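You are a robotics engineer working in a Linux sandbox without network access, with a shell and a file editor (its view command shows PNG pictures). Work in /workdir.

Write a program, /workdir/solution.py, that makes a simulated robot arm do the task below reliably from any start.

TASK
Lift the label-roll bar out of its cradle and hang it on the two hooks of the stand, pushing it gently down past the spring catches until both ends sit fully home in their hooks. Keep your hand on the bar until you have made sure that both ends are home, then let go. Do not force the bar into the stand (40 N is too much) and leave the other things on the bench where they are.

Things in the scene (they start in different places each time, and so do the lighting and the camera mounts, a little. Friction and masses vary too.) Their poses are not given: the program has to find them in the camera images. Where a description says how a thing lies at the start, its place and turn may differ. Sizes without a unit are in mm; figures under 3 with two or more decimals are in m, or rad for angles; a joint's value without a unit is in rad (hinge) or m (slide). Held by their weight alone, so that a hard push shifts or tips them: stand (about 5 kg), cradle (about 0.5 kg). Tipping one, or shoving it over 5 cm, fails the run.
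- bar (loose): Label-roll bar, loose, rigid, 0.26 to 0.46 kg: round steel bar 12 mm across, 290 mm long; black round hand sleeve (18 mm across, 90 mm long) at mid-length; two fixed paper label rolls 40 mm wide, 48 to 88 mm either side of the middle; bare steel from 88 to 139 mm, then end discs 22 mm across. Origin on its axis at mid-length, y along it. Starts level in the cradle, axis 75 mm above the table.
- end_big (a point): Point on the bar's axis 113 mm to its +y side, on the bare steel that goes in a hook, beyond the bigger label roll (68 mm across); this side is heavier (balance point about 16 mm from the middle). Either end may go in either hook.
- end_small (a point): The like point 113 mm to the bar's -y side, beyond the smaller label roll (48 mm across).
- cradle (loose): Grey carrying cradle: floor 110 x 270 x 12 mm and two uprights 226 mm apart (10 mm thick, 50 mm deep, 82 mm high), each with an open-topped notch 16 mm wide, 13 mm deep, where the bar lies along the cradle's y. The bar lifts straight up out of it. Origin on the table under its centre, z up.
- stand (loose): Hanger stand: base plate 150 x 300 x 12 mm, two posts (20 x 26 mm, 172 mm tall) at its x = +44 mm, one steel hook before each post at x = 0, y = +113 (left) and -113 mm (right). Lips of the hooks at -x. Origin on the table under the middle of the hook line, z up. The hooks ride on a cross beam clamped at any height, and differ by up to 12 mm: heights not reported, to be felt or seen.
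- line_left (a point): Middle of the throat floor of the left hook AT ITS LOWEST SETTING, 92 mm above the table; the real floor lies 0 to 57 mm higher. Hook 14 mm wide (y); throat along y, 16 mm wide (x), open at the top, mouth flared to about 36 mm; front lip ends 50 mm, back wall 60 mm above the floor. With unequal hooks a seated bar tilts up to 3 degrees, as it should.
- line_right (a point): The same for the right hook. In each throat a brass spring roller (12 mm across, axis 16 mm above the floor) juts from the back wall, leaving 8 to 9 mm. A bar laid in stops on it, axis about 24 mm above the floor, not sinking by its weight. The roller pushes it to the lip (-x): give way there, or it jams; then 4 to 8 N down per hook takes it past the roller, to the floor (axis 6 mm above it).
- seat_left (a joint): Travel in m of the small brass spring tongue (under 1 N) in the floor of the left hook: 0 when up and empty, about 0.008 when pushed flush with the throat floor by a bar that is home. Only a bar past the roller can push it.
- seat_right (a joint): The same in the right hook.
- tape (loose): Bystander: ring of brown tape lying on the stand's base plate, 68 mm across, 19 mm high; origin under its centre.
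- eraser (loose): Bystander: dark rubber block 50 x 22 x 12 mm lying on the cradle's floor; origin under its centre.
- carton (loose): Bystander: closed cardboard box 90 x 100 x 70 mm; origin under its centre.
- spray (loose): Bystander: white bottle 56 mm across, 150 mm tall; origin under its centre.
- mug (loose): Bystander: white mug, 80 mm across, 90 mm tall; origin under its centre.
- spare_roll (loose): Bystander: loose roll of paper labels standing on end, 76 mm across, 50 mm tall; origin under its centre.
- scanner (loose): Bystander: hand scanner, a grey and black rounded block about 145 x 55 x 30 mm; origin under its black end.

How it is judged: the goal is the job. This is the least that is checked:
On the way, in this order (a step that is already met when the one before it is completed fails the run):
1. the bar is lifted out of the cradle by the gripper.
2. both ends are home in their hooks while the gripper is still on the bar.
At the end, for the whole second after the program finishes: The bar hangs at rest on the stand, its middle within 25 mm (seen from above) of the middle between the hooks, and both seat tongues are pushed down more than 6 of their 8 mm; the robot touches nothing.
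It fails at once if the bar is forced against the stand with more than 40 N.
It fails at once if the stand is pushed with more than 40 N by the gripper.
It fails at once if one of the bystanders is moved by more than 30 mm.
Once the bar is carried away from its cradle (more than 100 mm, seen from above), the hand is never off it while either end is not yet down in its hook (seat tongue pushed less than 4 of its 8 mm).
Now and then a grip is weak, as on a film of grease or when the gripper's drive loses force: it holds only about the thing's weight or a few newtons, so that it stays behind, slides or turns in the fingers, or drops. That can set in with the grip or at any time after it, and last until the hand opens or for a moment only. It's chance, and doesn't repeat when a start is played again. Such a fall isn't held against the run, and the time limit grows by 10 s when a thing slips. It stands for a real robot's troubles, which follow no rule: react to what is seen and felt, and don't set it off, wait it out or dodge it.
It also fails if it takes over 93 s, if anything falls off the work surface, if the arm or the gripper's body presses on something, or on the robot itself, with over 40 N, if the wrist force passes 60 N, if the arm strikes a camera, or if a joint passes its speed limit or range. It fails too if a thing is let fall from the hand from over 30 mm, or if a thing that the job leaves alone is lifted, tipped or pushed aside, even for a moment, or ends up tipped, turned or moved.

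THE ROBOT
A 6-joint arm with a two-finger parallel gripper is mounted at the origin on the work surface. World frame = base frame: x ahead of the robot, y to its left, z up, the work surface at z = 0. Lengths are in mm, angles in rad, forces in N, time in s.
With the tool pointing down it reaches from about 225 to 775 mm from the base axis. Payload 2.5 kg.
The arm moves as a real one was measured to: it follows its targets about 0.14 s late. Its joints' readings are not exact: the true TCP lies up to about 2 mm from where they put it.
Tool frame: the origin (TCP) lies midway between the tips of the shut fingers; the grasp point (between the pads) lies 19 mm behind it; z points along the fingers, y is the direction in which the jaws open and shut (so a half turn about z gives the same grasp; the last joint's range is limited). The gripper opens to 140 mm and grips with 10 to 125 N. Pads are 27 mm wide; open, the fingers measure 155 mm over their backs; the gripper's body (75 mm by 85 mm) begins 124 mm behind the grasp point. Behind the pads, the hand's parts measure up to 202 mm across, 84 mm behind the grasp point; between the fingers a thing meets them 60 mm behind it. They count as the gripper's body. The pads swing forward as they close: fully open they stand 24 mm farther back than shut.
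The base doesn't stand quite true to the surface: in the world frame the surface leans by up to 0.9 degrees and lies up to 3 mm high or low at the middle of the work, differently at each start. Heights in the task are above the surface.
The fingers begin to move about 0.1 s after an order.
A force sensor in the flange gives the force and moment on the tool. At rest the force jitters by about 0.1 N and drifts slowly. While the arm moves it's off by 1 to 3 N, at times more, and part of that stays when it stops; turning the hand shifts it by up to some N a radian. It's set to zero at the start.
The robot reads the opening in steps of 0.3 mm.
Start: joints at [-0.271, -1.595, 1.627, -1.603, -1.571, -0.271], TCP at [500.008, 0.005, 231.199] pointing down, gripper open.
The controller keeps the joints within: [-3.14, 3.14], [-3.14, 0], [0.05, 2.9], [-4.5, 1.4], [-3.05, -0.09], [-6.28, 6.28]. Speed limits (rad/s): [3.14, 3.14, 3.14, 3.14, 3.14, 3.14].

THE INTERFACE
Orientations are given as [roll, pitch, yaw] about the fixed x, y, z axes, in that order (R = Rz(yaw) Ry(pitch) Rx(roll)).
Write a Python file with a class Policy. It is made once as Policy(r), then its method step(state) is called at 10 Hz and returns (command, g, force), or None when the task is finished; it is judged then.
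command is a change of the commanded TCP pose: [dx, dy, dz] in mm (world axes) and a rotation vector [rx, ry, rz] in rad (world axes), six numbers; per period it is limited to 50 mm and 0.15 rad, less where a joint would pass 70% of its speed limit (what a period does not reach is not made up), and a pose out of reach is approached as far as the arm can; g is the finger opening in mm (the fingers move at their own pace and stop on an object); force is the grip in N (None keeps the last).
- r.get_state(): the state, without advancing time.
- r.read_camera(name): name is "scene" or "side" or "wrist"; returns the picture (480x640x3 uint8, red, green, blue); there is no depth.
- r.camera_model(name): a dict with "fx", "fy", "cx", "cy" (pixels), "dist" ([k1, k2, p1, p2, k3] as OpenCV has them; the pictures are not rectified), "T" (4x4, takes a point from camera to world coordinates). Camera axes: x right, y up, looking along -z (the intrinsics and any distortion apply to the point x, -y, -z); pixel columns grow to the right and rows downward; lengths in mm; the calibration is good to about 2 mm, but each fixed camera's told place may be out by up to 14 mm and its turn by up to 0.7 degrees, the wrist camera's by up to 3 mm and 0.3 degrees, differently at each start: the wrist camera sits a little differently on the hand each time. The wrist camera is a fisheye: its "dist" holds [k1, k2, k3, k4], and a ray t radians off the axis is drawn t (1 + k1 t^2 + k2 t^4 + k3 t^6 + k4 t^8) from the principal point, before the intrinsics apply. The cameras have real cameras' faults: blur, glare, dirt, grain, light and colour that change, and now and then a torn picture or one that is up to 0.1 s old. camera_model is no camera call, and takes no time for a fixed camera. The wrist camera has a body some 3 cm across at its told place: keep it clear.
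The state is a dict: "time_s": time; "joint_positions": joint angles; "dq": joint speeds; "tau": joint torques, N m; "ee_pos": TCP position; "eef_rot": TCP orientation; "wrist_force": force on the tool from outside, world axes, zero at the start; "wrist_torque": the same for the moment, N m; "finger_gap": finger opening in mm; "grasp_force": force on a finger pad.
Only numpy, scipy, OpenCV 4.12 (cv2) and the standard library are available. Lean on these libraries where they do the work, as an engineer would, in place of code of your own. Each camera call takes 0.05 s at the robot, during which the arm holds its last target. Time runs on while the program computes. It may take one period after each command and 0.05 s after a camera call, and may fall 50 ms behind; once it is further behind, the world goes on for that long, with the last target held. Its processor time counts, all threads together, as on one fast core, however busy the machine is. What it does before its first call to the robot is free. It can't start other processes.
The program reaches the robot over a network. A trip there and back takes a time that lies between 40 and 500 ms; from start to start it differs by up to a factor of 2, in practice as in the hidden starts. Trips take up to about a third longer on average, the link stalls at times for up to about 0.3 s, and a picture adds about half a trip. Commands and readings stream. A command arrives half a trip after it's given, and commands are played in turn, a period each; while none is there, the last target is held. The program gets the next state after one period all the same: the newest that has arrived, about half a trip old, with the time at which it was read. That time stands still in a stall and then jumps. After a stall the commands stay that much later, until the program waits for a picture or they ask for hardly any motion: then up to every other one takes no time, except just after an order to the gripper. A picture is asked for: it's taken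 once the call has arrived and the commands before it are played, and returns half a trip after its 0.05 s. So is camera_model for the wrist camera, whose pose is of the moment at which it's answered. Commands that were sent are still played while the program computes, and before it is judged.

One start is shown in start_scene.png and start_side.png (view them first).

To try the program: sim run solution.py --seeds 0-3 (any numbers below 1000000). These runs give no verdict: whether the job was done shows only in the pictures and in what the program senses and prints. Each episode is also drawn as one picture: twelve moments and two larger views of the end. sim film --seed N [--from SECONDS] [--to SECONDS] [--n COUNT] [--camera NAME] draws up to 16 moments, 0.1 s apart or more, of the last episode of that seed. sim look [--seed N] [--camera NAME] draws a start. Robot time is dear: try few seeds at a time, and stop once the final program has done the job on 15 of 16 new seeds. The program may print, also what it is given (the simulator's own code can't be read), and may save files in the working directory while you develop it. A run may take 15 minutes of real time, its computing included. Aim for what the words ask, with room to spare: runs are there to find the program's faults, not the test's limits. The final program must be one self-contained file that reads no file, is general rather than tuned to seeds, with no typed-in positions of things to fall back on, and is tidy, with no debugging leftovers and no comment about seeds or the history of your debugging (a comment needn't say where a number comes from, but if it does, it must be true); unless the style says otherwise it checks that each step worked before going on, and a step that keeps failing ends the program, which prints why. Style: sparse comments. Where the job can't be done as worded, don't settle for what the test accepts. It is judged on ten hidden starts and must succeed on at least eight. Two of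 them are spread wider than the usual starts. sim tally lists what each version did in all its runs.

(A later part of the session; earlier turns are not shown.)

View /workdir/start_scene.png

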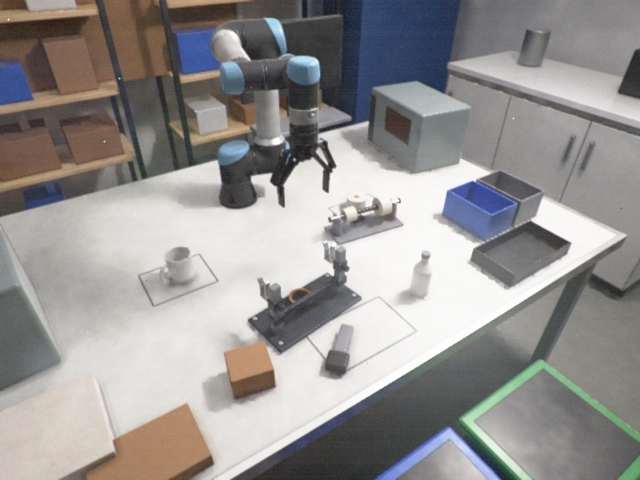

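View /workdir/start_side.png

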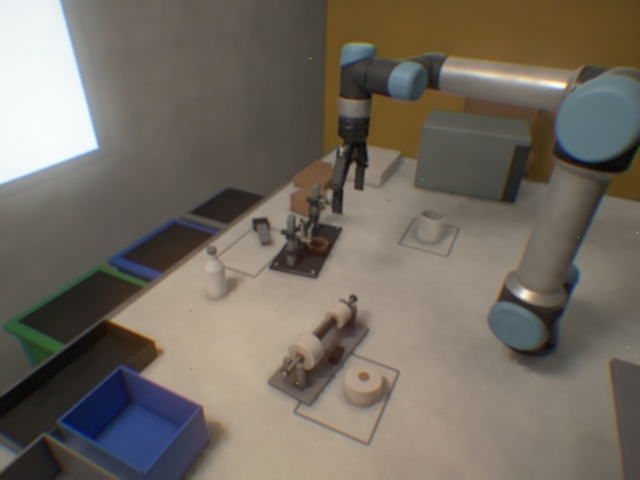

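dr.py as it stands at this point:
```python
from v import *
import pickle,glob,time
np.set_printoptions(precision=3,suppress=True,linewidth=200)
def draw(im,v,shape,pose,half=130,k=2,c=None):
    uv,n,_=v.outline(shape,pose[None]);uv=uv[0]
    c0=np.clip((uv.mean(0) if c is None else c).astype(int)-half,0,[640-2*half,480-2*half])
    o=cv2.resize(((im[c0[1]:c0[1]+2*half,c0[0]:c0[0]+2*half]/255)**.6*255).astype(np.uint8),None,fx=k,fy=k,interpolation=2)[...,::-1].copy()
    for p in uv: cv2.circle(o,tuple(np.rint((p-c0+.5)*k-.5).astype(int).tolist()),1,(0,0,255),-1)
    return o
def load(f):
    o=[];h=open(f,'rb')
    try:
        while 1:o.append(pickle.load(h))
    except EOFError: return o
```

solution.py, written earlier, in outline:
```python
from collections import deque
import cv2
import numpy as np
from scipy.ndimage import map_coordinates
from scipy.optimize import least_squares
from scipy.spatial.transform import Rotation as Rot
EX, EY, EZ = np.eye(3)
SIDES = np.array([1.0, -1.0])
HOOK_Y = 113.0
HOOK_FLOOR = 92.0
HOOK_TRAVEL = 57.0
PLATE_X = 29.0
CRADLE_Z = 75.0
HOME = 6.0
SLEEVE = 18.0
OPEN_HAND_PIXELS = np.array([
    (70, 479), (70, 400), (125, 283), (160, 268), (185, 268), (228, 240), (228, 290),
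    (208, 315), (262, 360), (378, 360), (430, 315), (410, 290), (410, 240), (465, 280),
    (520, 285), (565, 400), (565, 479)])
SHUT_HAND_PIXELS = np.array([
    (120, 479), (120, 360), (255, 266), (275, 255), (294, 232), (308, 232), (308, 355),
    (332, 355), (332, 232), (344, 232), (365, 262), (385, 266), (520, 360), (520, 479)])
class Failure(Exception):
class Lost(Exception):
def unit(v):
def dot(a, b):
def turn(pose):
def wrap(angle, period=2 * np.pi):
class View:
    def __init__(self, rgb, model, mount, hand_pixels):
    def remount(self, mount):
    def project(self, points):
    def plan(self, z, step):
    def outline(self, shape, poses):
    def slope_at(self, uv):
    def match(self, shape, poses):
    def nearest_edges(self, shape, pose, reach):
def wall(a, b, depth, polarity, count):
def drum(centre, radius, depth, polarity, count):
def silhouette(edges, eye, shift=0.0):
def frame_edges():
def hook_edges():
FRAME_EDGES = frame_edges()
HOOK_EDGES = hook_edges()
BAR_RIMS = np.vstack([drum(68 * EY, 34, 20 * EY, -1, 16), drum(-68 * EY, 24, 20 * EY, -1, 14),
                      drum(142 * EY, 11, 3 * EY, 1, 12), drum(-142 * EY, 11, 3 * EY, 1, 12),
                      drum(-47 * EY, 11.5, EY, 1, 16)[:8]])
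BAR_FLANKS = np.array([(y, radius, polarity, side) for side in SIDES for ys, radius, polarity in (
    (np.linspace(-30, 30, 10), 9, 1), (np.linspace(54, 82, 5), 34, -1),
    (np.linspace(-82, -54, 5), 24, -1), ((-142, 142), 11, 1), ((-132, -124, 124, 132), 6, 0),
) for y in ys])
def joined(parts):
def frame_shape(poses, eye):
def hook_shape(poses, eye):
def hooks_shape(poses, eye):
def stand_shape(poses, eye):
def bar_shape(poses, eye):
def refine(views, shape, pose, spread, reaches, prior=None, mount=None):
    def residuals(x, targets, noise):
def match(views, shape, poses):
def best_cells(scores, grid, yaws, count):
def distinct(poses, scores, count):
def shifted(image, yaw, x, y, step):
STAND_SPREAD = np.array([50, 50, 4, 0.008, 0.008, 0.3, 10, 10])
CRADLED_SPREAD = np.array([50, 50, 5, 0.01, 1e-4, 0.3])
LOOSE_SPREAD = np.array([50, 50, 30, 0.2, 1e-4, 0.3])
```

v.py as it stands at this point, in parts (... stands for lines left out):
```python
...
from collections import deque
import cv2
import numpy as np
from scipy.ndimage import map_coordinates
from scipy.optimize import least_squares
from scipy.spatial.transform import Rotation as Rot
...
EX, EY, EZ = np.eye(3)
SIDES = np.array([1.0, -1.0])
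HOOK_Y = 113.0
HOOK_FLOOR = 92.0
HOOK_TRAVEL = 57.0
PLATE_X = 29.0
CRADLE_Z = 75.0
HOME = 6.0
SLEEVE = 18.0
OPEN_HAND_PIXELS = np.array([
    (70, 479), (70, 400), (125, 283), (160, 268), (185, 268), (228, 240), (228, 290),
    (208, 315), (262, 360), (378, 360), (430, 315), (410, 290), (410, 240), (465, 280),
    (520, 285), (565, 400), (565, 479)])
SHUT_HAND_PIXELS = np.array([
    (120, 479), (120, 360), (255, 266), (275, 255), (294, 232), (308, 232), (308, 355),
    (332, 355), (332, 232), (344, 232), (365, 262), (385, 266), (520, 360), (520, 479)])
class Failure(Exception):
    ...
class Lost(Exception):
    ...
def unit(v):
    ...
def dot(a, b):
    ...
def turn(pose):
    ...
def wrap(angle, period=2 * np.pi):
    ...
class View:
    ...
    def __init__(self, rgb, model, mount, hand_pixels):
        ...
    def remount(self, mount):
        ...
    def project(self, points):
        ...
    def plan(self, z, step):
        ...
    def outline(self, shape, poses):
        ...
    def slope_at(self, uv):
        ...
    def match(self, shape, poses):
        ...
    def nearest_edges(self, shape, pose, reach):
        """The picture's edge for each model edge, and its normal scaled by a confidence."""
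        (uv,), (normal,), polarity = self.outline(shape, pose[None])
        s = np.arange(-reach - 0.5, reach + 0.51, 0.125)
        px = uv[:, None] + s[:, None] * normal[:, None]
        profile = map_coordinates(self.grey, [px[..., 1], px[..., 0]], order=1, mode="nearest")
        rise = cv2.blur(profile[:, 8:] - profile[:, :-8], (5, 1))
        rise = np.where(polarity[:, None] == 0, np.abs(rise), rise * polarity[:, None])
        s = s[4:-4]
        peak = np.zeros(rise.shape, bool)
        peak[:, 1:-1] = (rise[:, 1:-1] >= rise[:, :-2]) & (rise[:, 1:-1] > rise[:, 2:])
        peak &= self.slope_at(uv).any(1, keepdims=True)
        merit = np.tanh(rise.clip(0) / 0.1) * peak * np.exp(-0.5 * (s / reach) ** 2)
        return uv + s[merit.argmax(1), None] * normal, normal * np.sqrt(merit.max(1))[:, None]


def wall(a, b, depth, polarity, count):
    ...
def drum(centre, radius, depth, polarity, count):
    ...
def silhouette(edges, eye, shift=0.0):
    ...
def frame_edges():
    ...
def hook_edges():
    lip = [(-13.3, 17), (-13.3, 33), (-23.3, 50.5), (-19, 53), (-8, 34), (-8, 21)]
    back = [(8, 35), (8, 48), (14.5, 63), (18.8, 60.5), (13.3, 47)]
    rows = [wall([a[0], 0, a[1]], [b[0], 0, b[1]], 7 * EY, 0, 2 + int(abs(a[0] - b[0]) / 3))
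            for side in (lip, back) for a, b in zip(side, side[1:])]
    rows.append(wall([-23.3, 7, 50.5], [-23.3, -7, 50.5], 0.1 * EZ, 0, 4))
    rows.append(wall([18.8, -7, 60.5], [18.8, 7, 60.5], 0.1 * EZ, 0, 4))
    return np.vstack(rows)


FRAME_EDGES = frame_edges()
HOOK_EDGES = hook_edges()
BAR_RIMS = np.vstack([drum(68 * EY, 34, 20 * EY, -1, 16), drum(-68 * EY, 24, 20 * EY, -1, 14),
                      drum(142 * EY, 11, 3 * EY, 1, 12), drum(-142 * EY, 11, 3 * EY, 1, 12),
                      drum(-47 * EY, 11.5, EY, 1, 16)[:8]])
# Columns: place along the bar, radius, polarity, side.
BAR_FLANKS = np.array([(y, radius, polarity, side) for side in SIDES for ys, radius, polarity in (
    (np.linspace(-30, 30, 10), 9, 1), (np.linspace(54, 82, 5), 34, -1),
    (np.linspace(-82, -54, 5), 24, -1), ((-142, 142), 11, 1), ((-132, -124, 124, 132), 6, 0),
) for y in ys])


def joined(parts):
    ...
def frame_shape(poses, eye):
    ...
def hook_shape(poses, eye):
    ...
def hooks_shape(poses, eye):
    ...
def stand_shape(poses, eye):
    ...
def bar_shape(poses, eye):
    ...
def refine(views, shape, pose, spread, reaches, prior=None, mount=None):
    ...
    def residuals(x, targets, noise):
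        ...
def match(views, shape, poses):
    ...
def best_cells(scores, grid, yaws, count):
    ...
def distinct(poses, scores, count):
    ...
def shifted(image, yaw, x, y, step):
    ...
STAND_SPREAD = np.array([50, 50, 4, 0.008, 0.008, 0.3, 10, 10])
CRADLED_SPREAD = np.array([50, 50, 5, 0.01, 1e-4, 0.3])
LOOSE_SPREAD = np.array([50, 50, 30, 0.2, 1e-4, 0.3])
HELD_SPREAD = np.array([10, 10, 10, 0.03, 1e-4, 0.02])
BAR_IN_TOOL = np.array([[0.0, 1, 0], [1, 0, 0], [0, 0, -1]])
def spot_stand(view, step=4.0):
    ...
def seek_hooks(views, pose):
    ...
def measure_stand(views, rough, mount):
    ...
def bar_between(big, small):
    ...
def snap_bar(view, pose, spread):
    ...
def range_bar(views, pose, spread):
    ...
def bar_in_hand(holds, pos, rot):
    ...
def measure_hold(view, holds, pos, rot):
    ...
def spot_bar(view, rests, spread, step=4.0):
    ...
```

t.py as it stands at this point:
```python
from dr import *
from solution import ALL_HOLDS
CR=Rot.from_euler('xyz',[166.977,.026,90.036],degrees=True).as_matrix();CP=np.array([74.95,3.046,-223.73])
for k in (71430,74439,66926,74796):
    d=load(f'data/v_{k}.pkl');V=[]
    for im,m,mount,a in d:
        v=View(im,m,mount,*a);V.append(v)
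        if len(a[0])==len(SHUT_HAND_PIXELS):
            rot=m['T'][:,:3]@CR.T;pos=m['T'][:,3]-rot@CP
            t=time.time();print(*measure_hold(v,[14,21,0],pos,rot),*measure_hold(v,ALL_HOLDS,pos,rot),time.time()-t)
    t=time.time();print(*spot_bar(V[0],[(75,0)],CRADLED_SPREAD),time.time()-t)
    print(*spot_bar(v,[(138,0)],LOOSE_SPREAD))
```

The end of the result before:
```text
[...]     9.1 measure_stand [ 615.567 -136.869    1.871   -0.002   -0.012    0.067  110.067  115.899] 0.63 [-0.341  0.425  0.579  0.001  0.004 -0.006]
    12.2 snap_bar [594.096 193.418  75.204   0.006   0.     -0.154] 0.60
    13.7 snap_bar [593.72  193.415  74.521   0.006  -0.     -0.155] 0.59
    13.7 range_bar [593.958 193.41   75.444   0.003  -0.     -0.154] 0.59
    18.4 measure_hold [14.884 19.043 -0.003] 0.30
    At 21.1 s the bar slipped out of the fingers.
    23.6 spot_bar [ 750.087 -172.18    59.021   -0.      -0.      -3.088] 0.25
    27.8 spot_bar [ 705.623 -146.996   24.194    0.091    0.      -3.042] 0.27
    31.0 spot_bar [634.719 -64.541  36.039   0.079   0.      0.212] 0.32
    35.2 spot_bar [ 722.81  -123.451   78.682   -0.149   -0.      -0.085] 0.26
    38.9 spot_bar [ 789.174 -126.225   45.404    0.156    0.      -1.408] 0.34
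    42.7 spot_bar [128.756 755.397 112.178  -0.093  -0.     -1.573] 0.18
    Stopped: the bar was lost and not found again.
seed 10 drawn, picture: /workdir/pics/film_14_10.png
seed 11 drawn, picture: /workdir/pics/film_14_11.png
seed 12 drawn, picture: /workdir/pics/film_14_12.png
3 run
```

```bash
cd /workdir; cat > t.py <<'E'
from dr import *
a=load('data/v_74389.pkl');b=load('data/v_76544.pkl');c=load('data/v_73982.pkl')
im=[((e[0][...,::-1]/255)**.7*255).astype(np.uint8) for e in (a[6],a[8],a[10],a[13],a[15],c[8],b[7],b[8],b[9])]
cv2.imwrite('m.png',np.vstack([np.hstack(im[i:i+3]) for i in (0,3,6)]))
S=load('data/s_74389.pkl');i=np.argmax([np.linalg.norm(s[0]['wrist_force']) for s in S])
for s,p,o in S[i-8:i+10]: print('%.2f'%s['time_s'],s['ee_pos'].round(1),p.round(1),o,round(s['finger_gap'],1),round(s['grasp_force'],1),s['wrist_force'].round(1))
E
python3 t.py; awk '$1>44 && $1<54' data/l_73982.txt; echo;  awk '$1>44 && NR%8==0' data/l_74389.txt
```

View /workdir/m.png

```text
30.86 [ 551.7 -160.   221.1] [ 564.2 -114.   129.8] 42.0 41.9 0.0 [1.6 0.1 1.7]
30.94 [ 553.6 -153.7  208.4] [ 567.8 -101.3  104.7] 42.0 41.9 0.0 [ 2.  -0.3  0.5]
31.07 [ 557.4 -140.6  182. ] [570.9 -90.2  82.6] 42.0 41.9 0.0 [2.3 0.4 1.1]
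31.18 [ 561.2 -127.7  156.3] [573.3 -81.5  65.4] 42.0 41.9 0.0 [1.4 0.4 1. ]
31.27 [ 563.7 -117.8  136.8] [574.8 -76.1  54.5] 42.0 41.9 0.0 [ 2.1 -0.2  0.8]
31.38 [ 567.3 -105.2  111.8] [575.4 -74.2  50.8] 42.0 41.9 0.0 [2.3 0.2 0.3]
31.48 [570.2 -94.   89.7] [575.5 -74.1  49.1] 42.0 41.9 0.0 [ 2.3 -0.4 -0.6]
31.58 [572.7 -84.2  70.3] [575.7 -73.8  44.3] 42.0 41.9 0.0 [ 1.5  0.6 -0.1]
31.68 [575.1 -79.7  60.6] [576.2 -73.3  37. ] 42.0 42.2 24.0 [-9.2 -6.2 46.5]
31.78 [576.9 -77.   55.8] [576.7 -72.7  28.4] 42.0 41.9 0.0 [ 1.6 -1.8 -0.7]
31.88 [575.4 -74.5  49.9] [577.1 -72.2  19.8] 42.0 41.9 0.0 [1.8 0.3 0.4]
31.96 [575.7 -74.   46.1] [577.6 -71.7  12.6] 42.0 41.9 0.0 [2.3 0.1 0.7]
32.05 [576.1 -73.6  40.5] [577.8 -71.4   7.7] 42.0 41.9 0.0 [1.8 0.2 0.7]
32.17 [576.6 -72.9  30.7] [577.9 -71.3   6. ] 42.0 41.9 0.0 [ 1.6 -0.   0.9]
32.27 [577.  -72.4  23.1] [577.9 -71.3   6. ] 42.0 41.9 0.0 [ 1.9 -0.6  0.3]
32.38 [577.4 -71.8  14.6] [577.9 -71.3   6. ] 42.0 41.9 0.0 [ 2.  -0.6  0.6]
32.48 [577.7 -71.5   9.7] [577.9 -71.3   6. ] 42.0 41.9 0.0 [ 1.4  0.4 -0.2]
32.58 [578.6 -71.7   8.1] [577.9 -71.3   6. ] 42.0 41.9 12.3 [-5.3  2.5 24.7]
44.05 cmd   2.6  -0.8  -2.6  -2.5 is   3.5   0.2  -2.6  -2.5 F  -0.0  -0.0  -0.2  -0.2   2.8   1.6 g  18.3  18.3   0.2
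44.15 cmd   2.4  -1.0  -2.6  -2.5 is   3.3  -0.0  -2.6  -2.5 F  -0.2  -0.1  -0.2  -0.2   2.6   1.5 g  18.3  18.3   0.2
44.24 cmd   2.2  -1.2  -2.6  -2.5 is   3.1  -0.3  -2.6  -2.5 F  -0.2  -0.1  -0.1  -0.1   2.6   1.7 g  18.3  18.3   0.2
44.33 cmd   2.0  -1.5  -2.6  -2.5 is   2.9  -0.4  -2.6  -2.5 F  -0.2  -0.1  -0.2  -0.2   2.7   1.5 g  18.3  18.3   0.2
44.41 cmd   1.8  -1.7  -2.6  -2.5 is   2.8  -0.6  -2.6  -2.5 F  -0.1  -0.0  -0.2  -0.2   2.9   1.5 g  18.3  18.3   0.2
44.48 cmd   1.6  -1.9  -2.6  -2.5 is   2.6  -0.8  -2.6  -2.5 F  -0.2  -0.2  -0.2  -0.2   2.7   1.6 g  18.3  18.3   0.2
44.63 cmd   1.4  -2.2  -2.6  -2.5 is   2.3  -1.1  -2.6  -2.5 F  -0.1  -0.1  -0.2  -0.2   2.8   1.6 g  18.3  18.3   0.2
44.73 cmd   1.2  -2.4  -2.6  -2.5 is   2.1  -1.4  -2.6  -2.5 F  -0.1   0.1  -0.2  -0.2   2.6   1.7 g  18.3  18.3   0.2
44.84 cmd   1.0  -2.6  -2.6  -2.5 is   1.9  -1.6  -2.6  -2.5 F  -0.1   0.1  -0.1  -0.1   2.7   1.7 g  18.3  18.3   0.2
44.94 cmd   0.8  -2.9  -2.6  -2.5 is   1.7  -1.9  -2.6  -2.5 F   0.0   0.0  -0.1  -0.1   2.9   2.0 g  18.3  18.3   0.2
46.66 cmd  20.2  19.8  -2.7  -2.6 is  20.2  19.9  -2.7  -2.6 F  -0.0  -0.0  -0.2  -0.2   2.9   1.9 g  18.3  18.3   0.2
47.07 cmd  20.2  19.8  -2.6  -2.5 is  20.2  19.9  -2.7  -2.6 F  -0.1  -0.0  -0.2  -0.2   2.9   1.8 g   0.0  18.3   0.2
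47.17 cmd  20.2  19.8  -2.5  -2.4 is  20.2  19.9  -2.7  -2.6 F  -0.2  -0.2  -0.1  -0.1   2.8   2.0 g   0.0  18.3   0.2
47.25 cmd  20.2  19.8  -2.4  -2.3 is  20.2  19.9  -2.7  -2.6 F  -0.1   0.1  -0.3  -0.3   3.2   1.8 g   0.0  18.3   0.2
47.38 cmd  20.2  19.8  -2.3  -2.2 is  20.2  19.9  -2.8  -2.7 F  -1.2  -1.6   0.3   0.3   4.4   2.5 g   0.0  15.4 106.9
47.48 cmd  20.2  19.8  -2.2  -2.1 is  20.2  19.9  -2.8  -2.7 F  -1.6  -1.7   0.4   0.4   4.9   2.4 g   0.0  15.4 107.0
47.55 cmd  20.3  19.8  -2.2  -2.1 is  20.2  19.9  -2.7  -2.7 F  -1.9  -1.9   0.4   0.4   5.2   2.4 g   0.0  15.4 107.0
47.66 cmd  20.3  19.8  -2.1  -2.0 is  20.2  19.9  -2.7  -2.7 F  -2.4  -2.4   0.5   0.5   5.2   2.7 g   0.0  15.4 107.1
47.73 cmd  20.4  19.8  -2.1  -2.0 is  20.2  19.9  -2.7  -2.7 F  -2.6  -2.6   0.6   0.6   5.3   2.6 g   0.0  15.4 107.1
47.87 cmd  20.4  19.8  -2.0  -2.0 is  20.3  19.9  -2.7  -2.6 F  -3.1  -2.8   0.7   0.7   5.2   2.9 g   0.0  15.4 107.1
47.95 cmd  20.4  19.8  -2.0  -1.9 is  20.3  19.8  -2.7  -2.6 F  -3.2  -2.9   0.6   0.6   5.5   2.7 g   0.0  15.4 107.1
48.03 cmd  20.5  19.8  -2.0  -1.9 is  20.3  19.8  -2.6  -2.6 F  -3.3  -3.0   0.6   0.6   5.3   2.7 g  14.0  15.4 107.1
48.17 cmd  20.5  19.8  -2.0  -1.9 is  20.4  19.8  -2.6  -2.6 F  -3.4  -3.3   0.6   0.6   5.1   2.8 g  14.6  15.4 107.1
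48.26 cmd  20.6  19.8  -2.0  -1.9 is  20.4  19.8  -2.6  -2.6 F  -3.5  -3.2   0.6   0.6   4.6   2.8 g  15.2  15.4 107.1
48.37 cmd  20.6  19.8  -1.9  -1.9 is  20.4  19.8  -2.6  -2.6 F  -3.8  -3.3   0.6   0.6   4.5   2.8 g  15.8  15.4 107.1
48.48 cmd  20.6  19.8  -1.9  -1.8 is  20.5  19.7  -2.6  -2.6 F  -3.8  -3.5   0.5   0.5   4.7   2.7 g  16.4  15.4 100.9
48.58 cmd  20.7  19.8  -1.9  -1.8 is  20.5  19.8  -2.6  -2.6 F  -3.9  -3.6   0.4   0.4   4.7   2.9 g  17.0  16.0  79.9
48.67 cmd  20.7  19.8  -1.9  -1.8 is  20.5  19.7  -2.6  -2.6 F  -4.0  -3.5   0.4   0.4   4.4   2.8 g  17.6  16.4  59.4
48.77 cmd  20.7  19.8  -2.0  -1.9 is  20.5  19.7  -2.6  -2.6 F  -4.0  -3.5   0.4   0.4   3.8   2.8 g  18.2  16.7  40.3
48.88 cmd  20.8  19.8  -2.3  -2.2 is  20.6  19.7  -2.6  -2.6 F  -3.8  -3.1   0.2   0.2   3.8   2.2 g  18.8  17.3  23.3
48.97 cmd  20.8  19.8  -2.6  -2.5 is  20.6  19.7  -2.5  -2.5 F  -3.8  -2.8   0.1   0.1   3.6   2.2 g  19.4  17.7   8.1
49.06 cmd  20.8  19.8  -2.9  -2.8 is  20.6  19.7  -2.5  -2.5 F  -2.5  -1.9  -0.1  -0.1   2.7   1.6 g  20.0  18.0   2.3
49.16 cmd  20.8  19.8  -3.1  -3.0 is  20.6  19.7  -2.4  -2.4 F  -0.7  -0.6  -0.2  -0.2   2.1   1.6 g  20.6  18.6   0.8
49.27 cmd  20.8  19.8  -3.3  -3.3 is  20.7  19.8  -2.4  -2.3 F   0.0   0.1  -0.1  -0.1   2.4   2.0 g  21.2  19.3   0.0
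49.38 cmd  20.8  19.8  -3.5  -3.5 is  20.8  19.8  -2.6  -2.5 F  -0.0   0.1  -0.1  -0.1   2.4   1.7 g  21.8  19.9   0.0
49.48 cmd  20.8  19.8  -3.7  -3.7 is  20.8  19.8  -2.9  -2.8 F  -0.0  -0.1  -0.1  -0.1   2.3   1.8 g  22.4  20.6   0.0
49.55 cmd  20.8  19.8  -3.9  -3.9 is  20.8  19.8  -3.1  -3.0 F  -0.1  -0.0  -0.0  -0.0   2.2   1.8 g  23.0  20.9   0.0
49.66 cmd  20.8  19.8  -4.1  -4.1 is  20.8  19.8  -3.3  -3.2 F  -0.0   0.0  -0.1  -0.1   2.4   1.6 g  23.6  21.6   0.0
49.75 cmd  20.8  19.8  -4.3  -4.3 is  20.8  19.8  -3.5  -3.4 F  -0.1  -0.1  -0.2  -0.2   2.5   1.6 g  24.2  21.9   0.0
49.88 cmd  20.8  19.8  -4.5  -4.5 is  20.8  19.8  -3.8  -3.7 F  -0.1  -0.1  -0.1  -0.1   2.4   1.8 g  24.8  22.9   0.0
49.97 cmd  20.8  19.8  -4.7  -4.7 is  20.8  19.8  -3.9  -3.8 F   0.0  -0.1  -0.1  -0.1   2.5   1.7 g  25.4  23.5   0.0
50.07 cmd  20.8  19.8  -4.6  -4.6 is  20.8  19.8  -4.1  -4.1 F   0.0   0.1  -0.1  -0.1   2.4   1.9 g  25.4  24.2   0.0
50.17 cmd  20.8  19.8  -4.5  -4.5 is  20.8  19.8  -4.3  -4.3 F   0.0   0.1  -0.0  -0.0   2.4   1.9 g  25.4  24.9   0.0
50.27 cmd  20.8  19.8  -4.4  -4.4 is  20.8  19.8  -4.6  -4.5 F  -0.0  -0.1  -0.1  -0.1   2.4   1.9 g  25.4  25.2   0.0
50.38 cmd  20.8  19.8  -4.3  -4.3 is  20.8  19.8  -4.7  -4.6 F   0.1   0.0  -0.1  -0.1   2.5   1.7 g  25.4  25.5   0.0
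50.48 cmd  20.8  19.8  -3.9  -3.9 is  20.8  19.8  -4.6  -4.5 F   0.1  -0.1  -0.1  -0.1   2.4   1.9 g  24.8  25.5   0.0
50.53 cmd  20.8  19.8  -3.5  -3.5 is  20.8  19.8  -4.6  -4.5 F   0.1  -0.1  -0.2  -0.2   2.6   1.6 g  24.2  25.5   0.0
50.67 cmd  20.8  19.8  -3.1  -3.1 is  20.8  19.8  -4.5  -4.4 F   0.0   0.0  -0.1  -0.1   2.4   1.7 g  23.6  25.5   0.0
50.77 cmd  20.8  19.8  -2.7  -2.7 is  20.8  19.8  -4.3  -4.2 F   0.1  -0.0  -0.1  -0.1   2.4   1.7 g  23.0  24.9   0.0
50.87 cmd  20.8  19.8  -2.3  -2.3 is  20.8  19.8  -3.9  -3.9 F  -0.1  -0.1  -0.1  -0.1   2.3   1.7 g  22.4  24.2   0.0
50.98 cmd  20.8  19.8  -1.9  -1.9 is  20.8  19.8  -3.5  -3.4 F  -0.1  -0.0  -0.1  -0.1   2.3   1.6 g  21.8  23.5   0.0
51.08 cmd  20.8  19.8  -1.6  -1.5 is  20.8  19.8  -3.1  -3.0 F  -0.1  -0.0  -0.2  -0.2   2.4   1.3 g  21.2  23.2   0.0
51.17 cmd  20.8  19.8  -1.2  -1.1 is  20.8  19.8  -2.7  -2.6 F  -0.0  -0.1  -0.2  -0.2   2.5   1.5 g  20.6  22.6   0.0
51.27 cmd  20.8  19.8  -0.8  -0.7 is  20.8  19.8  -2.3  -2.2 F  -0.1  -0.1  -0.2  -0.2   2.5   1.4 g  20.0  21.9   0.0
51.38 cmd  20.8  19.8  -0.4  -0.3 is  20.8  19.8  -1.9  -1.8 F  -0.2   0.0  -0.2  -0.2   2.4   1.4 g  19.4  21.3   0.0
51.48 cmd  20.8  19.8   0.0   0.1 is  20.8  19.8  -1.5  -1.4 F  -0.0  -0.1  -0.1  -0.1   2.3   1.7 g  18.8  20.6   0.1
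51.58 cmd  20.8  19.8   0.4   0.5 is  20.7  19.7  -1.5  -1.4 F  -2.8  -2.3   0.1   0.1   2.2   1.8 g  18.2  20.3   2.4
51.67 cmd  20.8  19.8   0.6   0.7 is  20.6  19.6  -1.3  -1.3 F  -3.0  -2.2  -0.2  -0.2   2.8   1.9 g  17.6  19.6   2.3
51.76 cmd  20.8  19.8   0.6   0.7 is  20.7  19.7  -0.8  -0.7 F  -3.1  -2.0  -0.3  -0.3   2.8   2.2 g  17.0  19.0   2.2
51.88 cmd  20.8  19.8   0.6   0.7 is  20.7  19.7  -0.4  -0.3 F  -3.2  -2.1  -0.2  -0.2   2.4   1.8 g  16.4  18.3   2.5
51.98 cmd  20.8  19.8   0.7   0.8 is  20.7  19.7  -0.0   0.0 F  -3.2  -2.0   0.2   0.2   3.5   2.8 g  15.8  17.7   5.0
52.08 cmd  20.8  19.8   0.7   0.8 is  20.8  19.9   0.1   0.1 F  -3.8  -2.3   0.4   0.4   4.6   3.0 g  15.2  17.7  13.5
52.17 cmd  20.8  19.8   0.7   0.8 is  20.8  19.9   0.2   0.2 F  -4.0  -2.4   0.4   0.4   5.0   3.0 g  14.6  17.3  22.6
52.27 cmd  20.9  19.8   0.8   0.8 is  20.8  19.9   0.2   0.2 F  -4.1  -2.5   0.4   0.4   5.6   3.2 g  14.0  17.0  32.0
52.38 cmd  20.9  19.8   0.8   0.9 is  20.9  20.0   0.2   0.3 F  -4.4  -2.6   0.5   0.5   6.0   3.3 g   0.0  16.7  41.9
52.48 cmd  21.0  19.8   0.8   0.9 is  20.9  20.0   0.2   0.3 F  -4.6  -2.7   0.6   0.6   6.1   3.5 g   0.0  16.7  51.9
52.54 cmd  21.0  19.8   0.8   0.9 is  20.9  20.0   0.2   0.3 F  -4.5  -2.6   0.5   0.5   6.1   3.2 g   0.0  16.7  52.0
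52.62 cmd  21.1  19.9   0.8   0.9 is  21.0  20.0   0.3   0.3 F  -4.6  -2.7   0.6   0.6   6.2   3.6 g   0.0  16.4  62.4
52.72 cmd  20.9  19.5   0.7   0.8 is  21.1  20.1   0.3   0.3 F  -5.1  -2.8   0.7   0.7   7.2   3.9 g   0.0  15.4 106.8
52.88 cmd  20.7  19.3   0.6   0.8 is  21.1  20.1   0.3   0.3 F  -4.8  -3.0   0.7   0.7   6.5   4.1 g   0.0  15.4 106.8
52.97 cmd  20.6  19.1   0.5   0.7 is  21.2  20.1   0.3   0.3 F  -4.7  -3.0   0.5   0.5   6.5   3.8 g   0.0  15.4 106.8
53.04 cmd  20.5  18.9   0.4   0.7 is  21.2  20.1   0.3   0.4 F  -4.7  -3.1   0.5   0.5   7.1   3.8 g   0.0  15.4 106.8
53.17 cmd  20.4  18.8   0.3   0.6 is  21.1  19.9   0.2   0.3 F  -5.6  -2.9   0.9   0.9   8.2   4.5 g   0.0  15.4 106.9
53.28 cmd  20.3  18.6   0.1   0.5 is  21.0  19.7   0.1   0.2 F  -5.7  -2.8   0.9   0.9   7.6   4.5 g   0.0  15.4 107.0
53.37 cmd  20.2  18.4   0.0   0.5 is  20.8  19.5  -0.1   0.2 F  -5.8  -2.8   0.8   0.8   7.2   4.3 g   0.0  15.4 107.0
53.47 cmd  20.1  18.3  -0.1   0.4 is  20.7  19.3  -0.2   0.1 F  -5.9  -2.9   0.9   0.9   6.6   4.6 g   0.0  15.4 107.0
53.58 cmd  20.0  18.1  -0.3   0.3 is  20.6  19.1  -0.3  -0.0 F  -5.9  -2.9   1.0   1.0   6.5   4.8 g   0.0  15.4 107.0
53.66 cmd  19.8  17.9  -0.4   0.3 is  20.5  18.9  -0.5  -0.1 F  -5.8  -3.2   0.9   0.9   6.3   4.7 g   0.0  15.4 107.0
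53.72 cmd  19.7  17.8  -0.5   0.2 is  20.5  18.8  -0.5  -0.1 F  -6.0  -3.0   0.9   0.9   6.4   4.6 g   0.0  15.4 107.0
53.85 cmd  19.6  17.6  -0.7   0.1 is  20.3  18.6  -0.7  -0.3 F  -6.0  -3.1   0.9   0.9   6.0   4.9 g   0.0  15.4 107.0
53.98 cmd  19.5  17.5  -0.8   0.1 is  20.1  18.3  -0.9  -0.4 F  -5.8  -3.3   1.1   1.1   5.2   5.2 g   0.0  15.4 107.0

44.03 cmd  55.7  55.7  -1.2  -1.2 is  59.4  59.4  -1.4  -1.4 F  -0.3  -0.2  -0.0  -0.0  -0.3  -0.1 g   0.0  14.1  76.8
44.69 cmd  45.6  45.5  -1.2  -1.2 is  51.0  51.1  -1.4  -1.4 F  -0.1  -0.1  -0.1  -0.1   0.0   0.1 g   0.0  14.1  76.8
45.62 cmd  37.6  37.5  -1.2  -1.2 is  40.7  40.7  -1.4  -1.4 F  -0.0   0.0   0.1   0.1  -0.2   0.1 g   0.0  14.1  76.8
46.44 cmd  32.3  32.0  -1.2  -1.2 is  34.0  33.8  -1.1  -1.2 F   1.6  -0.1  -0.0  -0.0   1.4  -0.2 g   0.0  14.1  76.8
47.19 cmd  30.6  29.8  -0.8  -1.2 is  31.5  30.9  -0.6  -0.9 F   2.8   0.2   0.1   0.1   2.9   0.0 g   0.0  14.1  76.9
48.03 cmd  29.0  27.7  -0.3  -1.2 is  29.8  28.7   0.0  -0.8 F   3.6  -0.0   0.2   0.2   1.9   0.2 g   0.0  14.1  77.1
48.82 cmd  27.0  25.6   0.4  -1.2 is  27.8  26.5   0.5  -0.9 F   3.0  -0.0  -0.0  -0.0   0.6   0.0 g   0.0  14.1  77.1
49.62 cmd  24.9  23.6   0.8  -1.2 is  25.6  24.3   0.7  -1.2 F   1.9  -0.9   0.1   0.1   0.1   0.8 g   0.0  14.1  77.3
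50.43 cmd  22.8  21.5   1.0  -1.4 is  23.4  22.2   0.8  -1.5 F   1.0  -1.4  -0.1  -0.1   0.1   0.2 g   0.0  14.1  77.3
51.23 cmd  20.7  19.4   1.2  -1.5 is  21.3  20.1   1.0  -1.7 F   0.8  -1.2  -0.1  -0.1   0.3   0.1 g   0.0  14.1  77.3
52.04 cmd  18.6  17.3   1.2  -1.7 is  19.2  17.9   1.0  -1.8 F   0.3  -1.1  -0.1  -0.1   0.3   0.3 g   0.0  14.1  77.4
52.82 cmd  16.8  15.3   1.2  -1.8 is  17.5  16.1   1.1  -1.9 F   0.2  -1.5  -0.4  -0.4   2.4   0.5 g   0.0  14.1  77.8
53.58 cmd  15.4  13.3   1.2  -2.0 is  16.1  14.3   1.1  -2.1 F  -0.4  -1.5  -0.7  -0.7   4.4   1.0 g   0.0  14.1  78.1
54.43 cmd  14.1  11.6   1.2  -2.2 is  14.8  12.5   1.2  -2.2 F  -0.4  -0.8  -0.2  -0.2   3.4   0.8 g   0.0  14.1  78.1
55.21 cmd  12.6   9.5   1.2  -2.2 is  13.3  10.5   1.2  -2.3 F   0.0  -0.6  -0.0  -0.0   3.1   0.5 g   0.0  14.1  78.0
56.03 cmd  10.8   7.5   1.2  -2.2 is  11.6   8.3   1.2  -2.3 F   0.4  -0.3  -0.2  -0.2   1.9   0.3 g   0.0  14.1  77.9
56.80 cmd   9.0   5.4   1.3  -2.2 is   9.8   6.3   1.2  -2.3 F   0.7  -0.2   0.0   0.0   1.5  -0.1 g   0.0  14.1  77.7
57.64 cmd   7.0   3.2   1.3  -2.2 is   7.7   3.9   1.2  -2.4 F   0.6  -0.2   0.5   0.5   0.1   0.0 g   0.0  14.1  77.6
58.41 cmd   4.7   1.0   1.4  -2.2 is   5.5   1.7   1.1  -2.5 F   1.0  -0.1   0.8   0.8  -1.3  -0.1 g   0.0  14.1  77.4
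59.19 cmd   2.5  -1.1   1.5  -2.2 is   3.1  -0.4   1.3  -2.4 F   0.6  -0.4  -0.2  -0.2   0.7   1.1 g   0.0  14.1  77.8
60.03 cmd   0.9  -2.5   1.4  -2.5 is   1.8  -1.8   1.3  -2.5 F  -1.1  -3.9  -0.5  -0.5   5.7   6.4 g   0.0  14.1  78.4
60.84 cmd   0.0  -3.4   1.3  -3.4 is   0.9  -2.7   1.0  -3.4 F  -0.9  -5.8  -0.3  -0.3   7.1   6.4 g   0.0  14.1  78.4
63.33 cmd   2.8   2.6   1.3  -3.9 is   3.0   2.7   0.9  -4.3 F   0.0  -5.5   0.1   0.1   6.8   3.5 g   0.0  12.1 113.0
64.11 cmd   3.4   2.6   1.5  -3.7 is   3.4   2.7   1.0  -4.3 F  -0.4  -5.7   0.3   0.3   6.6   3.2 g  14.0  12.1 113.0
64.92 cmd   3.8   2.7   1.3  -3.8 is   3.9   2.7   1.3  -3.8 F  -1.4  -2.1   0.8   0.8   4.2   1.9 g  18.8  17.0  14.2
65.72 cmd   3.8   2.7  -0.4  -5.6 is   3.8   2.7   0.4  -4.8 F  -0.2  -0.2  -0.2  -0.2   2.5   1.9 g  23.6  21.9   0.0
66.53 cmd   3.8   2.7  -0.2  -5.4 is   3.9   2.7  -0.8  -6.0 F  -0.3  -0.1  -0.0  -0.0   1.9   2.3 g  24.8  25.5   0.0
67.33 cmd   3.8   2.7   3.0  -2.2 is   3.9   2.7   1.5  -3.6 F  -0.1  -0.0  -0.1  -0.1   2.0   2.0 g  20.0  21.9   0.0
68.12 cmd   3.8   2.7   4.4  -0.8 is   3.7   2.6   3.5  -1.5 F  -4.2  -2.0  -0.4  -0.4   2.8   4.0 g  15.2  17.3  11.2
68.92 cmd   3.2   2.4   4.2  -0.9 is   3.7   2.7   3.3  -1.7 F  -6.1  -3.5  -0.3  -0.3   3.4   4.8 g   0.0  12.8 107.9
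69.72 cmd   2.2   1.5   3.1  -1.7 is   2.9   2.1   2.6  -2.2 F  -5.3  -6.0  -1.4  -1.4   7.2   7.0 g   0.0  12.8 108.6
70.51 cmd   1.4   0.4   2.4  -2.8 is   2.1   1.2   2.0  -2.9 F  -3.1  -5.1  -1.0  -1.0   7.7   5.1 g   0.0  12.8 108.4
71.32 cmd   0.7  -0.9   2.0  -3.5 is   1.6   0.2   2.1  -3.3 F  -1.6  -2.9  -0.9  -0.9   8.3   4.8 g   0.0  12.8 108.4
72.12 cmd   0.1  -2.3   1.9  -3.9 is   1.1  -1.1   2.1  -3.6 F  -0.8  -1.7  -1.0  -1.0   9.4   3.4 g   0.0  12.8 108.5
74.35 cmd   1.9  -2.2   1.8  -4.1 is   2.7  -1.7   2.1  -3.8 F  -0.5  -0.4  -0.7  -0.7   9.3   2.5 g   0.0  12.8 108.4
75.43 cmd   2.9  -2.2   2.5  -3.4 is   3.0  -2.0   2.2  -3.7 F  -1.0  -1.5  -0.1  -0.1   7.8   1.2 g   0.0  12.8 108.2
76.21 cmd   3.4  -2.2   3.0  -2.9 is   3.2  -2.4   2.2  -3.6 F  -1.6  -2.0   0.8   0.8   4.5  -0.5 g  17.0  15.7  44.3
77.03 cmd   3.5  -2.2   1.6  -4.2 is   3.5  -2.2   2.3  -3.6 F  -0.0   0.0  -0.3  -0.3   2.4   2.0 g  21.8  20.3   0.0
77.82 cmd   3.5  -2.2   0.6  -5.3 is   3.5  -2.2   0.7  -5.2 F  -0.1   0.0  -0.2  -0.2   1.9   2.0 g  25.4  24.9   0.0
78.64 cmd   3.5  -2.2   3.2  -2.7 is   3.5  -2.2   1.9  -3.9 F  -0.1  -0.0  -0.1  -0.1   1.9   2.0 g  21.8  23.2   0.0
79.43 cmd   3.5  -2.2   5.8  -0.1 is   3.3  -2.4   4.3  -1.5 F  -3.5  -2.6  -0.4  -0.4   2.9   3.0 g  17.0  19.0   2.9
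80.24 cmd   3.6  -2.0   5.6  -0.3 is   3.3  -2.3   4.3  -1.4 F  -7.7  -4.1  -0.7  -0.7   6.0   7.6 g   0.0  14.7  53.8
81.03 cmd   2.5  -2.8   4.4  -0.8 is   3.4  -2.1   4.2  -1.1 F  -6.4  -3.2  -1.2  -1.2   8.1   9.4 g   0.0  12.1 109.5
81.84 cmd   2.0  -3.1   3.4  -1.3 is   3.3  -2.1   3.8  -1.0 F  -4.1  -1.9  -1.2  -1.2   9.7  10.4 g   0.0  12.1 109.8
```

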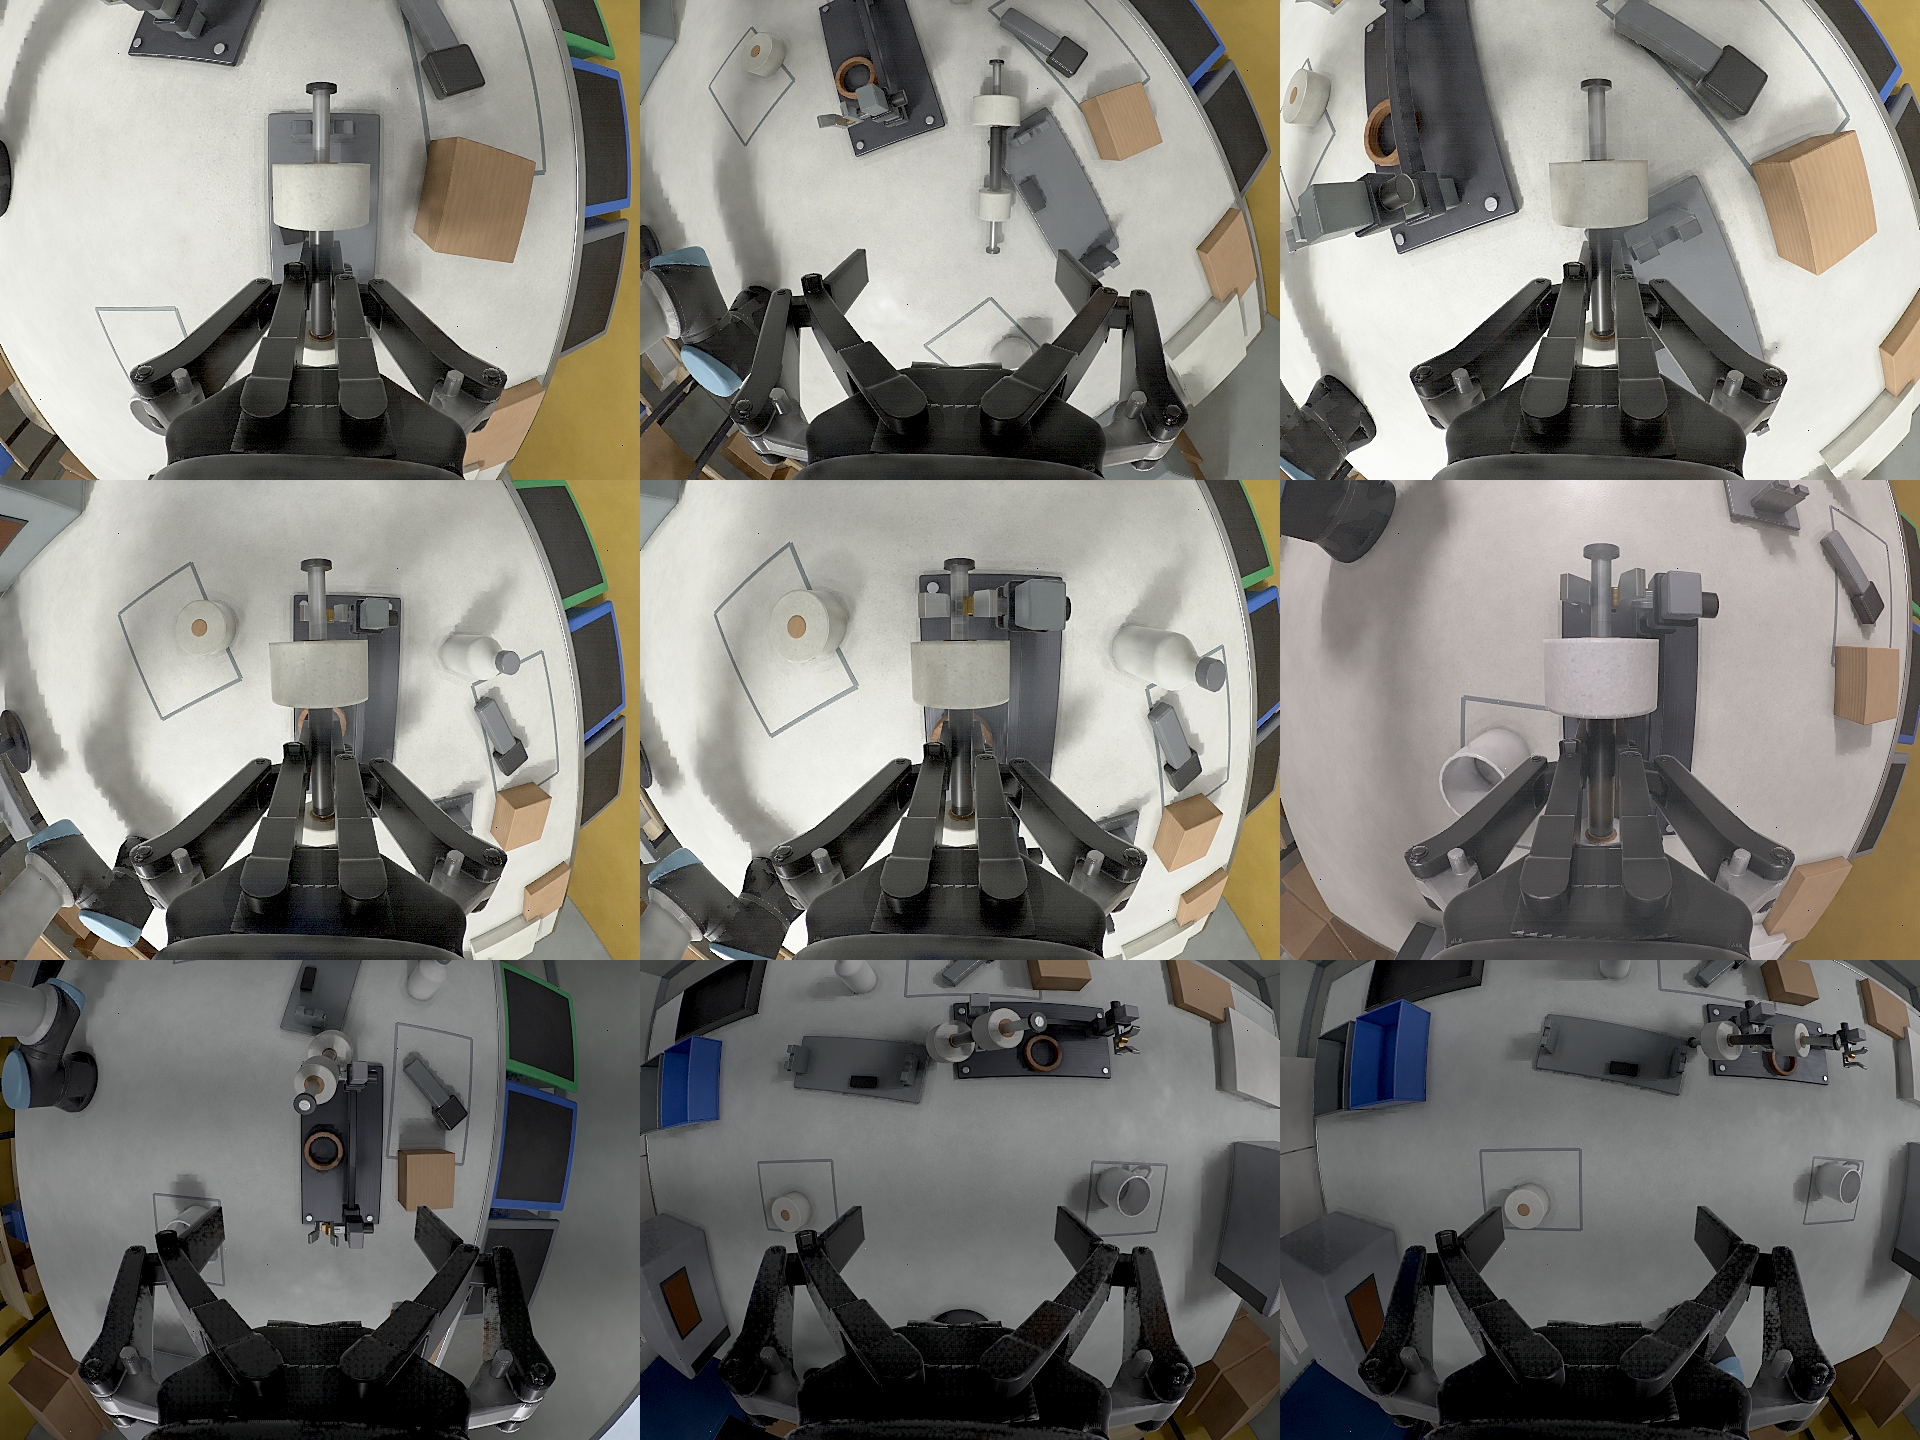

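```bash
cd /workdir; cat > t.py <<'E'
import sys,re
src=open('v.py').read()
from dr import load,np,glob,Rot
from solution import ALL_HOLDS
CR=Rot.from_euler('xyz',[166.977,.026,90.036],degrees=True).as_matrix();CP=np.array([74.95,3.046,-223.73])
D=[(f[7:12],e) for f in sorted(glob.glob('data/v_*')) for e in load(f) if e[3] and len(e[3][0])==14]
D=[d for i,d in enumerate(D) if d[0]!='74389' or i%2]
A=lambda s:s.replace("5), 34, -1)","5), 34, 0)").replace("5), 24, -1)","5), 24, 0)").replace("20 * EY, -1,","20 * EY, 0,")
B=lambda s:s.replace("np.tanh(rise.clip(0) / 0.1)","np.tanh(rise.clip(0) / 0.25)")
C=lambda s:s.replace("(-132, -124, 124, 132)","(-132, -124,-100, 96,102, 124,128, 132)").replace("11.5, EY, 1, 16)[:8]","12.3, EY, 1, 24)[1:11]").replace("(308,","(304,").replace("(332,","(336,")
out=[]
for s in (src,A(src),A(B(src)),A(B(C(src)))):
    g={};exec(s,g);col=[]
    for k,(im,m,mount,a) in D:
        v=g['View'](im,m,mount,g['SHUT_HAND_PIXELS']);rot=m['T'][:,:3]@CR.T;pos=m['T'][:,3]-rot@CP
        h,sc=g['measure_hold'](v,[14,21,0],pos,rot);h2,s2=g['measure_hold'](v,ALL_HOLDS,pos,rot)
        col.append('%5.1f %5.2f %.2f /%5.1f %5.2f %.2f |'%(h[1],h[2],sc,h2[1],h2[2],s2))
    out.append(col)
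for d,*r in zip(D,*out): print(d[0],*r)
E
OPENBLAS_NUM_THREADS=1 python3 t.py
```

```text
66926  21.8 -0.02 0.18 / 21.9 -0.02 0.18 |  21.5 -0.02 0.29 / 21.5 -0.02 0.30 |  21.2 -0.02 0.29 / 21.3 -0.02 0.29 |  21.3 -0.02 0.33 / 21.3 -0.02 0.32 |
66926  19.5 -0.00 0.20 / 19.4 -0.00 0.21 |  20.7 -0.01 0.34 / 20.7 -0.01 0.34 |  20.4 -0.01 0.34 / 20.3 -0.01 0.34 |  20.1 -0.01 0.38 / 20.2 -0.01 0.38 |
66926  18.2  0.00 0.23 / 18.4 -0.00 0.23 |  19.9 -0.01 0.33 / 20.1 -0.01 0.33 |  19.4 -0.00 0.33 / 19.8 -0.01 0.33 |  18.7 -0.00 0.37 / 19.0 -0.00 0.37 |
71430  20.7  0.01 0.34 / 19.1  0.02 0.33 |  20.8  0.01 0.34 / 18.6  0.02 0.33 |  21.2  0.01 0.33 / 18.8  0.02 0.33 |  22.0  0.00 0.36 / 22.0  0.00 0.36 |
71430  21.0  0.01 0.20 / 16.4  0.03 0.25 |  17.6  0.02 0.29 / 16.1  0.03 0.29 |  20.0  0.01 0.27 / 16.9  0.03 0.29 |  19.6  0.02 0.30 / 14.1  0.04 0.28 |
71430  18.3 -0.00 0.26 / 14.7  0.03 0.28 |  16.6  0.02 0.31 / 14.2  0.03 0.30 |  16.4  0.02 0.31 / 14.8  0.03 0.30 |  19.7  0.00 0.31 / 19.9  0.00 0.31 |
73982  20.5 -0.00 0.33 / 19.8 -0.00 0.33 |  19.8  0.00 0.33 / 19.3  0.00 0.32 |  20.6 -0.00 0.33 / 20.4 -0.00 0.33 |  19.5  0.00 0.33 / 19.4  0.00 0.34 |
73982  17.8  0.01 0.25 / 17.2  0.01 0.25 |  19.2  0.00 0.30 / 19.2  0.00 0.30 |  19.2  0.00 0.31 / 19.0  0.00 0.30 |  19.7 -0.00 0.32 / 19.8 -0.00 0.33 |
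73982  22.3  0.00 0.11 / 41.9 -0.02 0.15 |  22.2  0.00 0.11 / 44.2 -0.03 0.28 |  22.5  0.00 0.11 / 43.7 -0.02 0.29 |  23.3  0.00 0.17 / 42.4  0.01 0.30 |
73982  21.6  0.00 0.12 / 41.6 -0.01 0.15 |  21.6  0.00 0.12 / 45.6 -0.03 0.27 |  22.0  0.00 0.12 / 44.1 -0.02 0.28 |  24.8  0.00 0.17 / 42.7  0.01 0.31 |
73982  23.5  0.01 0.10 / 39.3  0.02 0.28 |  25.0 -0.00 0.13 / 39.4  0.03 0.27 |  24.8  0.00 0.13 / 39.7  0.02 0.28 |  25.8 -0.00 0.18 / 38.8  0.03 0.29 |
74013  21.9 -0.00 0.32 / 22.2 -0.00 0.32 |  21.9 -0.00 0.33 / 22.3 -0.01 0.32 |  21.7 -0.00 0.33 / 21.7 -0.00 0.33 |  21.1  0.00 0.33 / 23.1 -0.01 0.33 |
74013  21.3 -0.01 0.33 / 21.3 -0.01 0.33 |  21.5 -0.01 0.33 / 21.4 -0.01 0.33 |  21.0 -0.01 0.33 / 20.7 -0.01 0.33 |  21.3 -0.01 0.35 / 22.2 -0.02 0.34 |
74013  20.8 -0.00 0.26 / 20.6 -0.00 0.27 |  20.1  0.00 0.27 / 20.0  0.00 0.28 |  19.4  0.00 0.28 / 19.3  0.00 0.28 |  19.1  0.00 0.29 / 18.9  0.00 0.29 |
74013  21.2 -0.01 0.29 / 21.1 -0.01 0.30 |  21.4 -0.01 0.29 / 21.3 -0.01 0.29 |  21.0 -0.01 0.29 / 20.2 -0.01 0.30 |  19.3 -0.00 0.31 / 19.5 -0.00 0.31 |
74389  15.7 -0.01 0.27 / 14.8 -0.01 0.27 |  15.6 -0.00 0.27 / 14.6 -0.01 0.28 |  15.8 -0.00 0.27 / 14.7 -0.01 0.28 |  16.2 -0.00 0.29 / 14.6 -0.01 0.30 |
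74389  18.9  0.01 0.12 /  0.4  0.15 0.10 |  17.9 -0.01 0.21 /  2.5  0.09 0.17 |  18.0 -0.01 0.22 /  2.8  0.09 0.17 |  17.6 -0.01 0.20 /  3.2  0.10 0.16 |
74389  20.0  0.00 0.09 /  4.2  0.09 0.16 |  18.7 -0.01 0.28 /  2.7  0.04 0.16 |  17.4 -0.01 0.28 /  3.5  0.04 0.17 |  18.1 -0.01 0.28 / -2.0  0.42 0.15 |
74389  18.0 -0.01 0.09 /  3.8  0.11 0.19 |  17.2 -0.00 0.30 / 14.9  0.02 0.31 |  16.7 -0.00 0.30 / 14.9  0.02 0.31 |  16.9 -0.00 0.32 / 18.9 -0.02 0.31 |
74389  18.9 -0.00 0.17 /  5.1  0.12 0.20 |  19.1 -0.00 0.29 / 20.9 -0.03 0.26 |  18.8  0.00 0.29 / 20.7 -0.02 0.28 |  19.7 -0.01 0.32 / 20.9 -0.03 0.32 |
74389  18.9  0.00 0.18 /  9.7  0.08 0.21 |  18.0  0.00 0.24 / 12.7  0.05 0.28 |  18.0  0.01 0.24 / 12.9  0.05 0.28 |  19.1 -0.00 0.25 /  9.8  0.08 0.29 |
74439  21.1 -0.00 0.27 / 21.1 -0.01 0.27 |  21.4  0.00 0.27 / 20.8 -0.00 0.28 |  20.8 -0.00 0.27 / 20.8 -0.00 0.27 |  20.8 -0.00 0.28 / 20.8 -0.00 0.28 |
74439  20.9  0.01 0.30 / 20.8  0.01 0.30 |  20.9  0.01 0.30 / 21.4  0.01 0.30 |  20.2  0.01 0.31 / 20.2  0.00 0.31 |  20.8 -0.00 0.33 / 21.1 -0.00 0.33 |
74439  20.9  0.01 0.30 / 21.0  0.01 0.30 |  21.0  0.01 0.30 / 21.0  0.01 0.30 |  20.7  0.01 0.30 / 20.2  0.00 0.30 |  20.5  0.01 0.31 / 20.8  0.00 0.31 |
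74796  21.9 -0.02 0.20 / 21.9 -0.02 0.20 |  19.9  0.01 0.30 / 21.5 -0.01 0.30 |  21.5 -0.01 0.30 / 21.4 -0.01 0.30 |  20.6 -0.01 0.30 / 20.5 -0.01 0.30 |
74796  21.9 -0.01 0.26 / 20.9 -0.01 0.25 |  20.8 -0.00 0.30 / 20.8 -0.00 0.30 |  20.3 -0.00 0.30 / 20.2 -0.00 0.29 |  20.1 -0.00 0.31 / 20.1 -0.00 0.30 |
74796  21.9 -0.02 0.19 / 21.7 -0.02 0.19 |  21.4 -0.01 0.31 / 21.2 -0.01 0.30 |  20.8 -0.01 0.30 / 20.8 -0.01 0.30 |  20.6 -0.01 0.29 / 20.7 -0.01 0.31 |
76544  19.1 -0.00 0.30 / 18.8 -0.00 0.30 |  19.0 -0.00 0.30 / 18.8 -0.00 0.30 |  19.0 -0.00 0.30 / 18.9 -0.00 0.30 |  18.8 -0.00 0.32 / 19.1 -0.01 0.32 |
```

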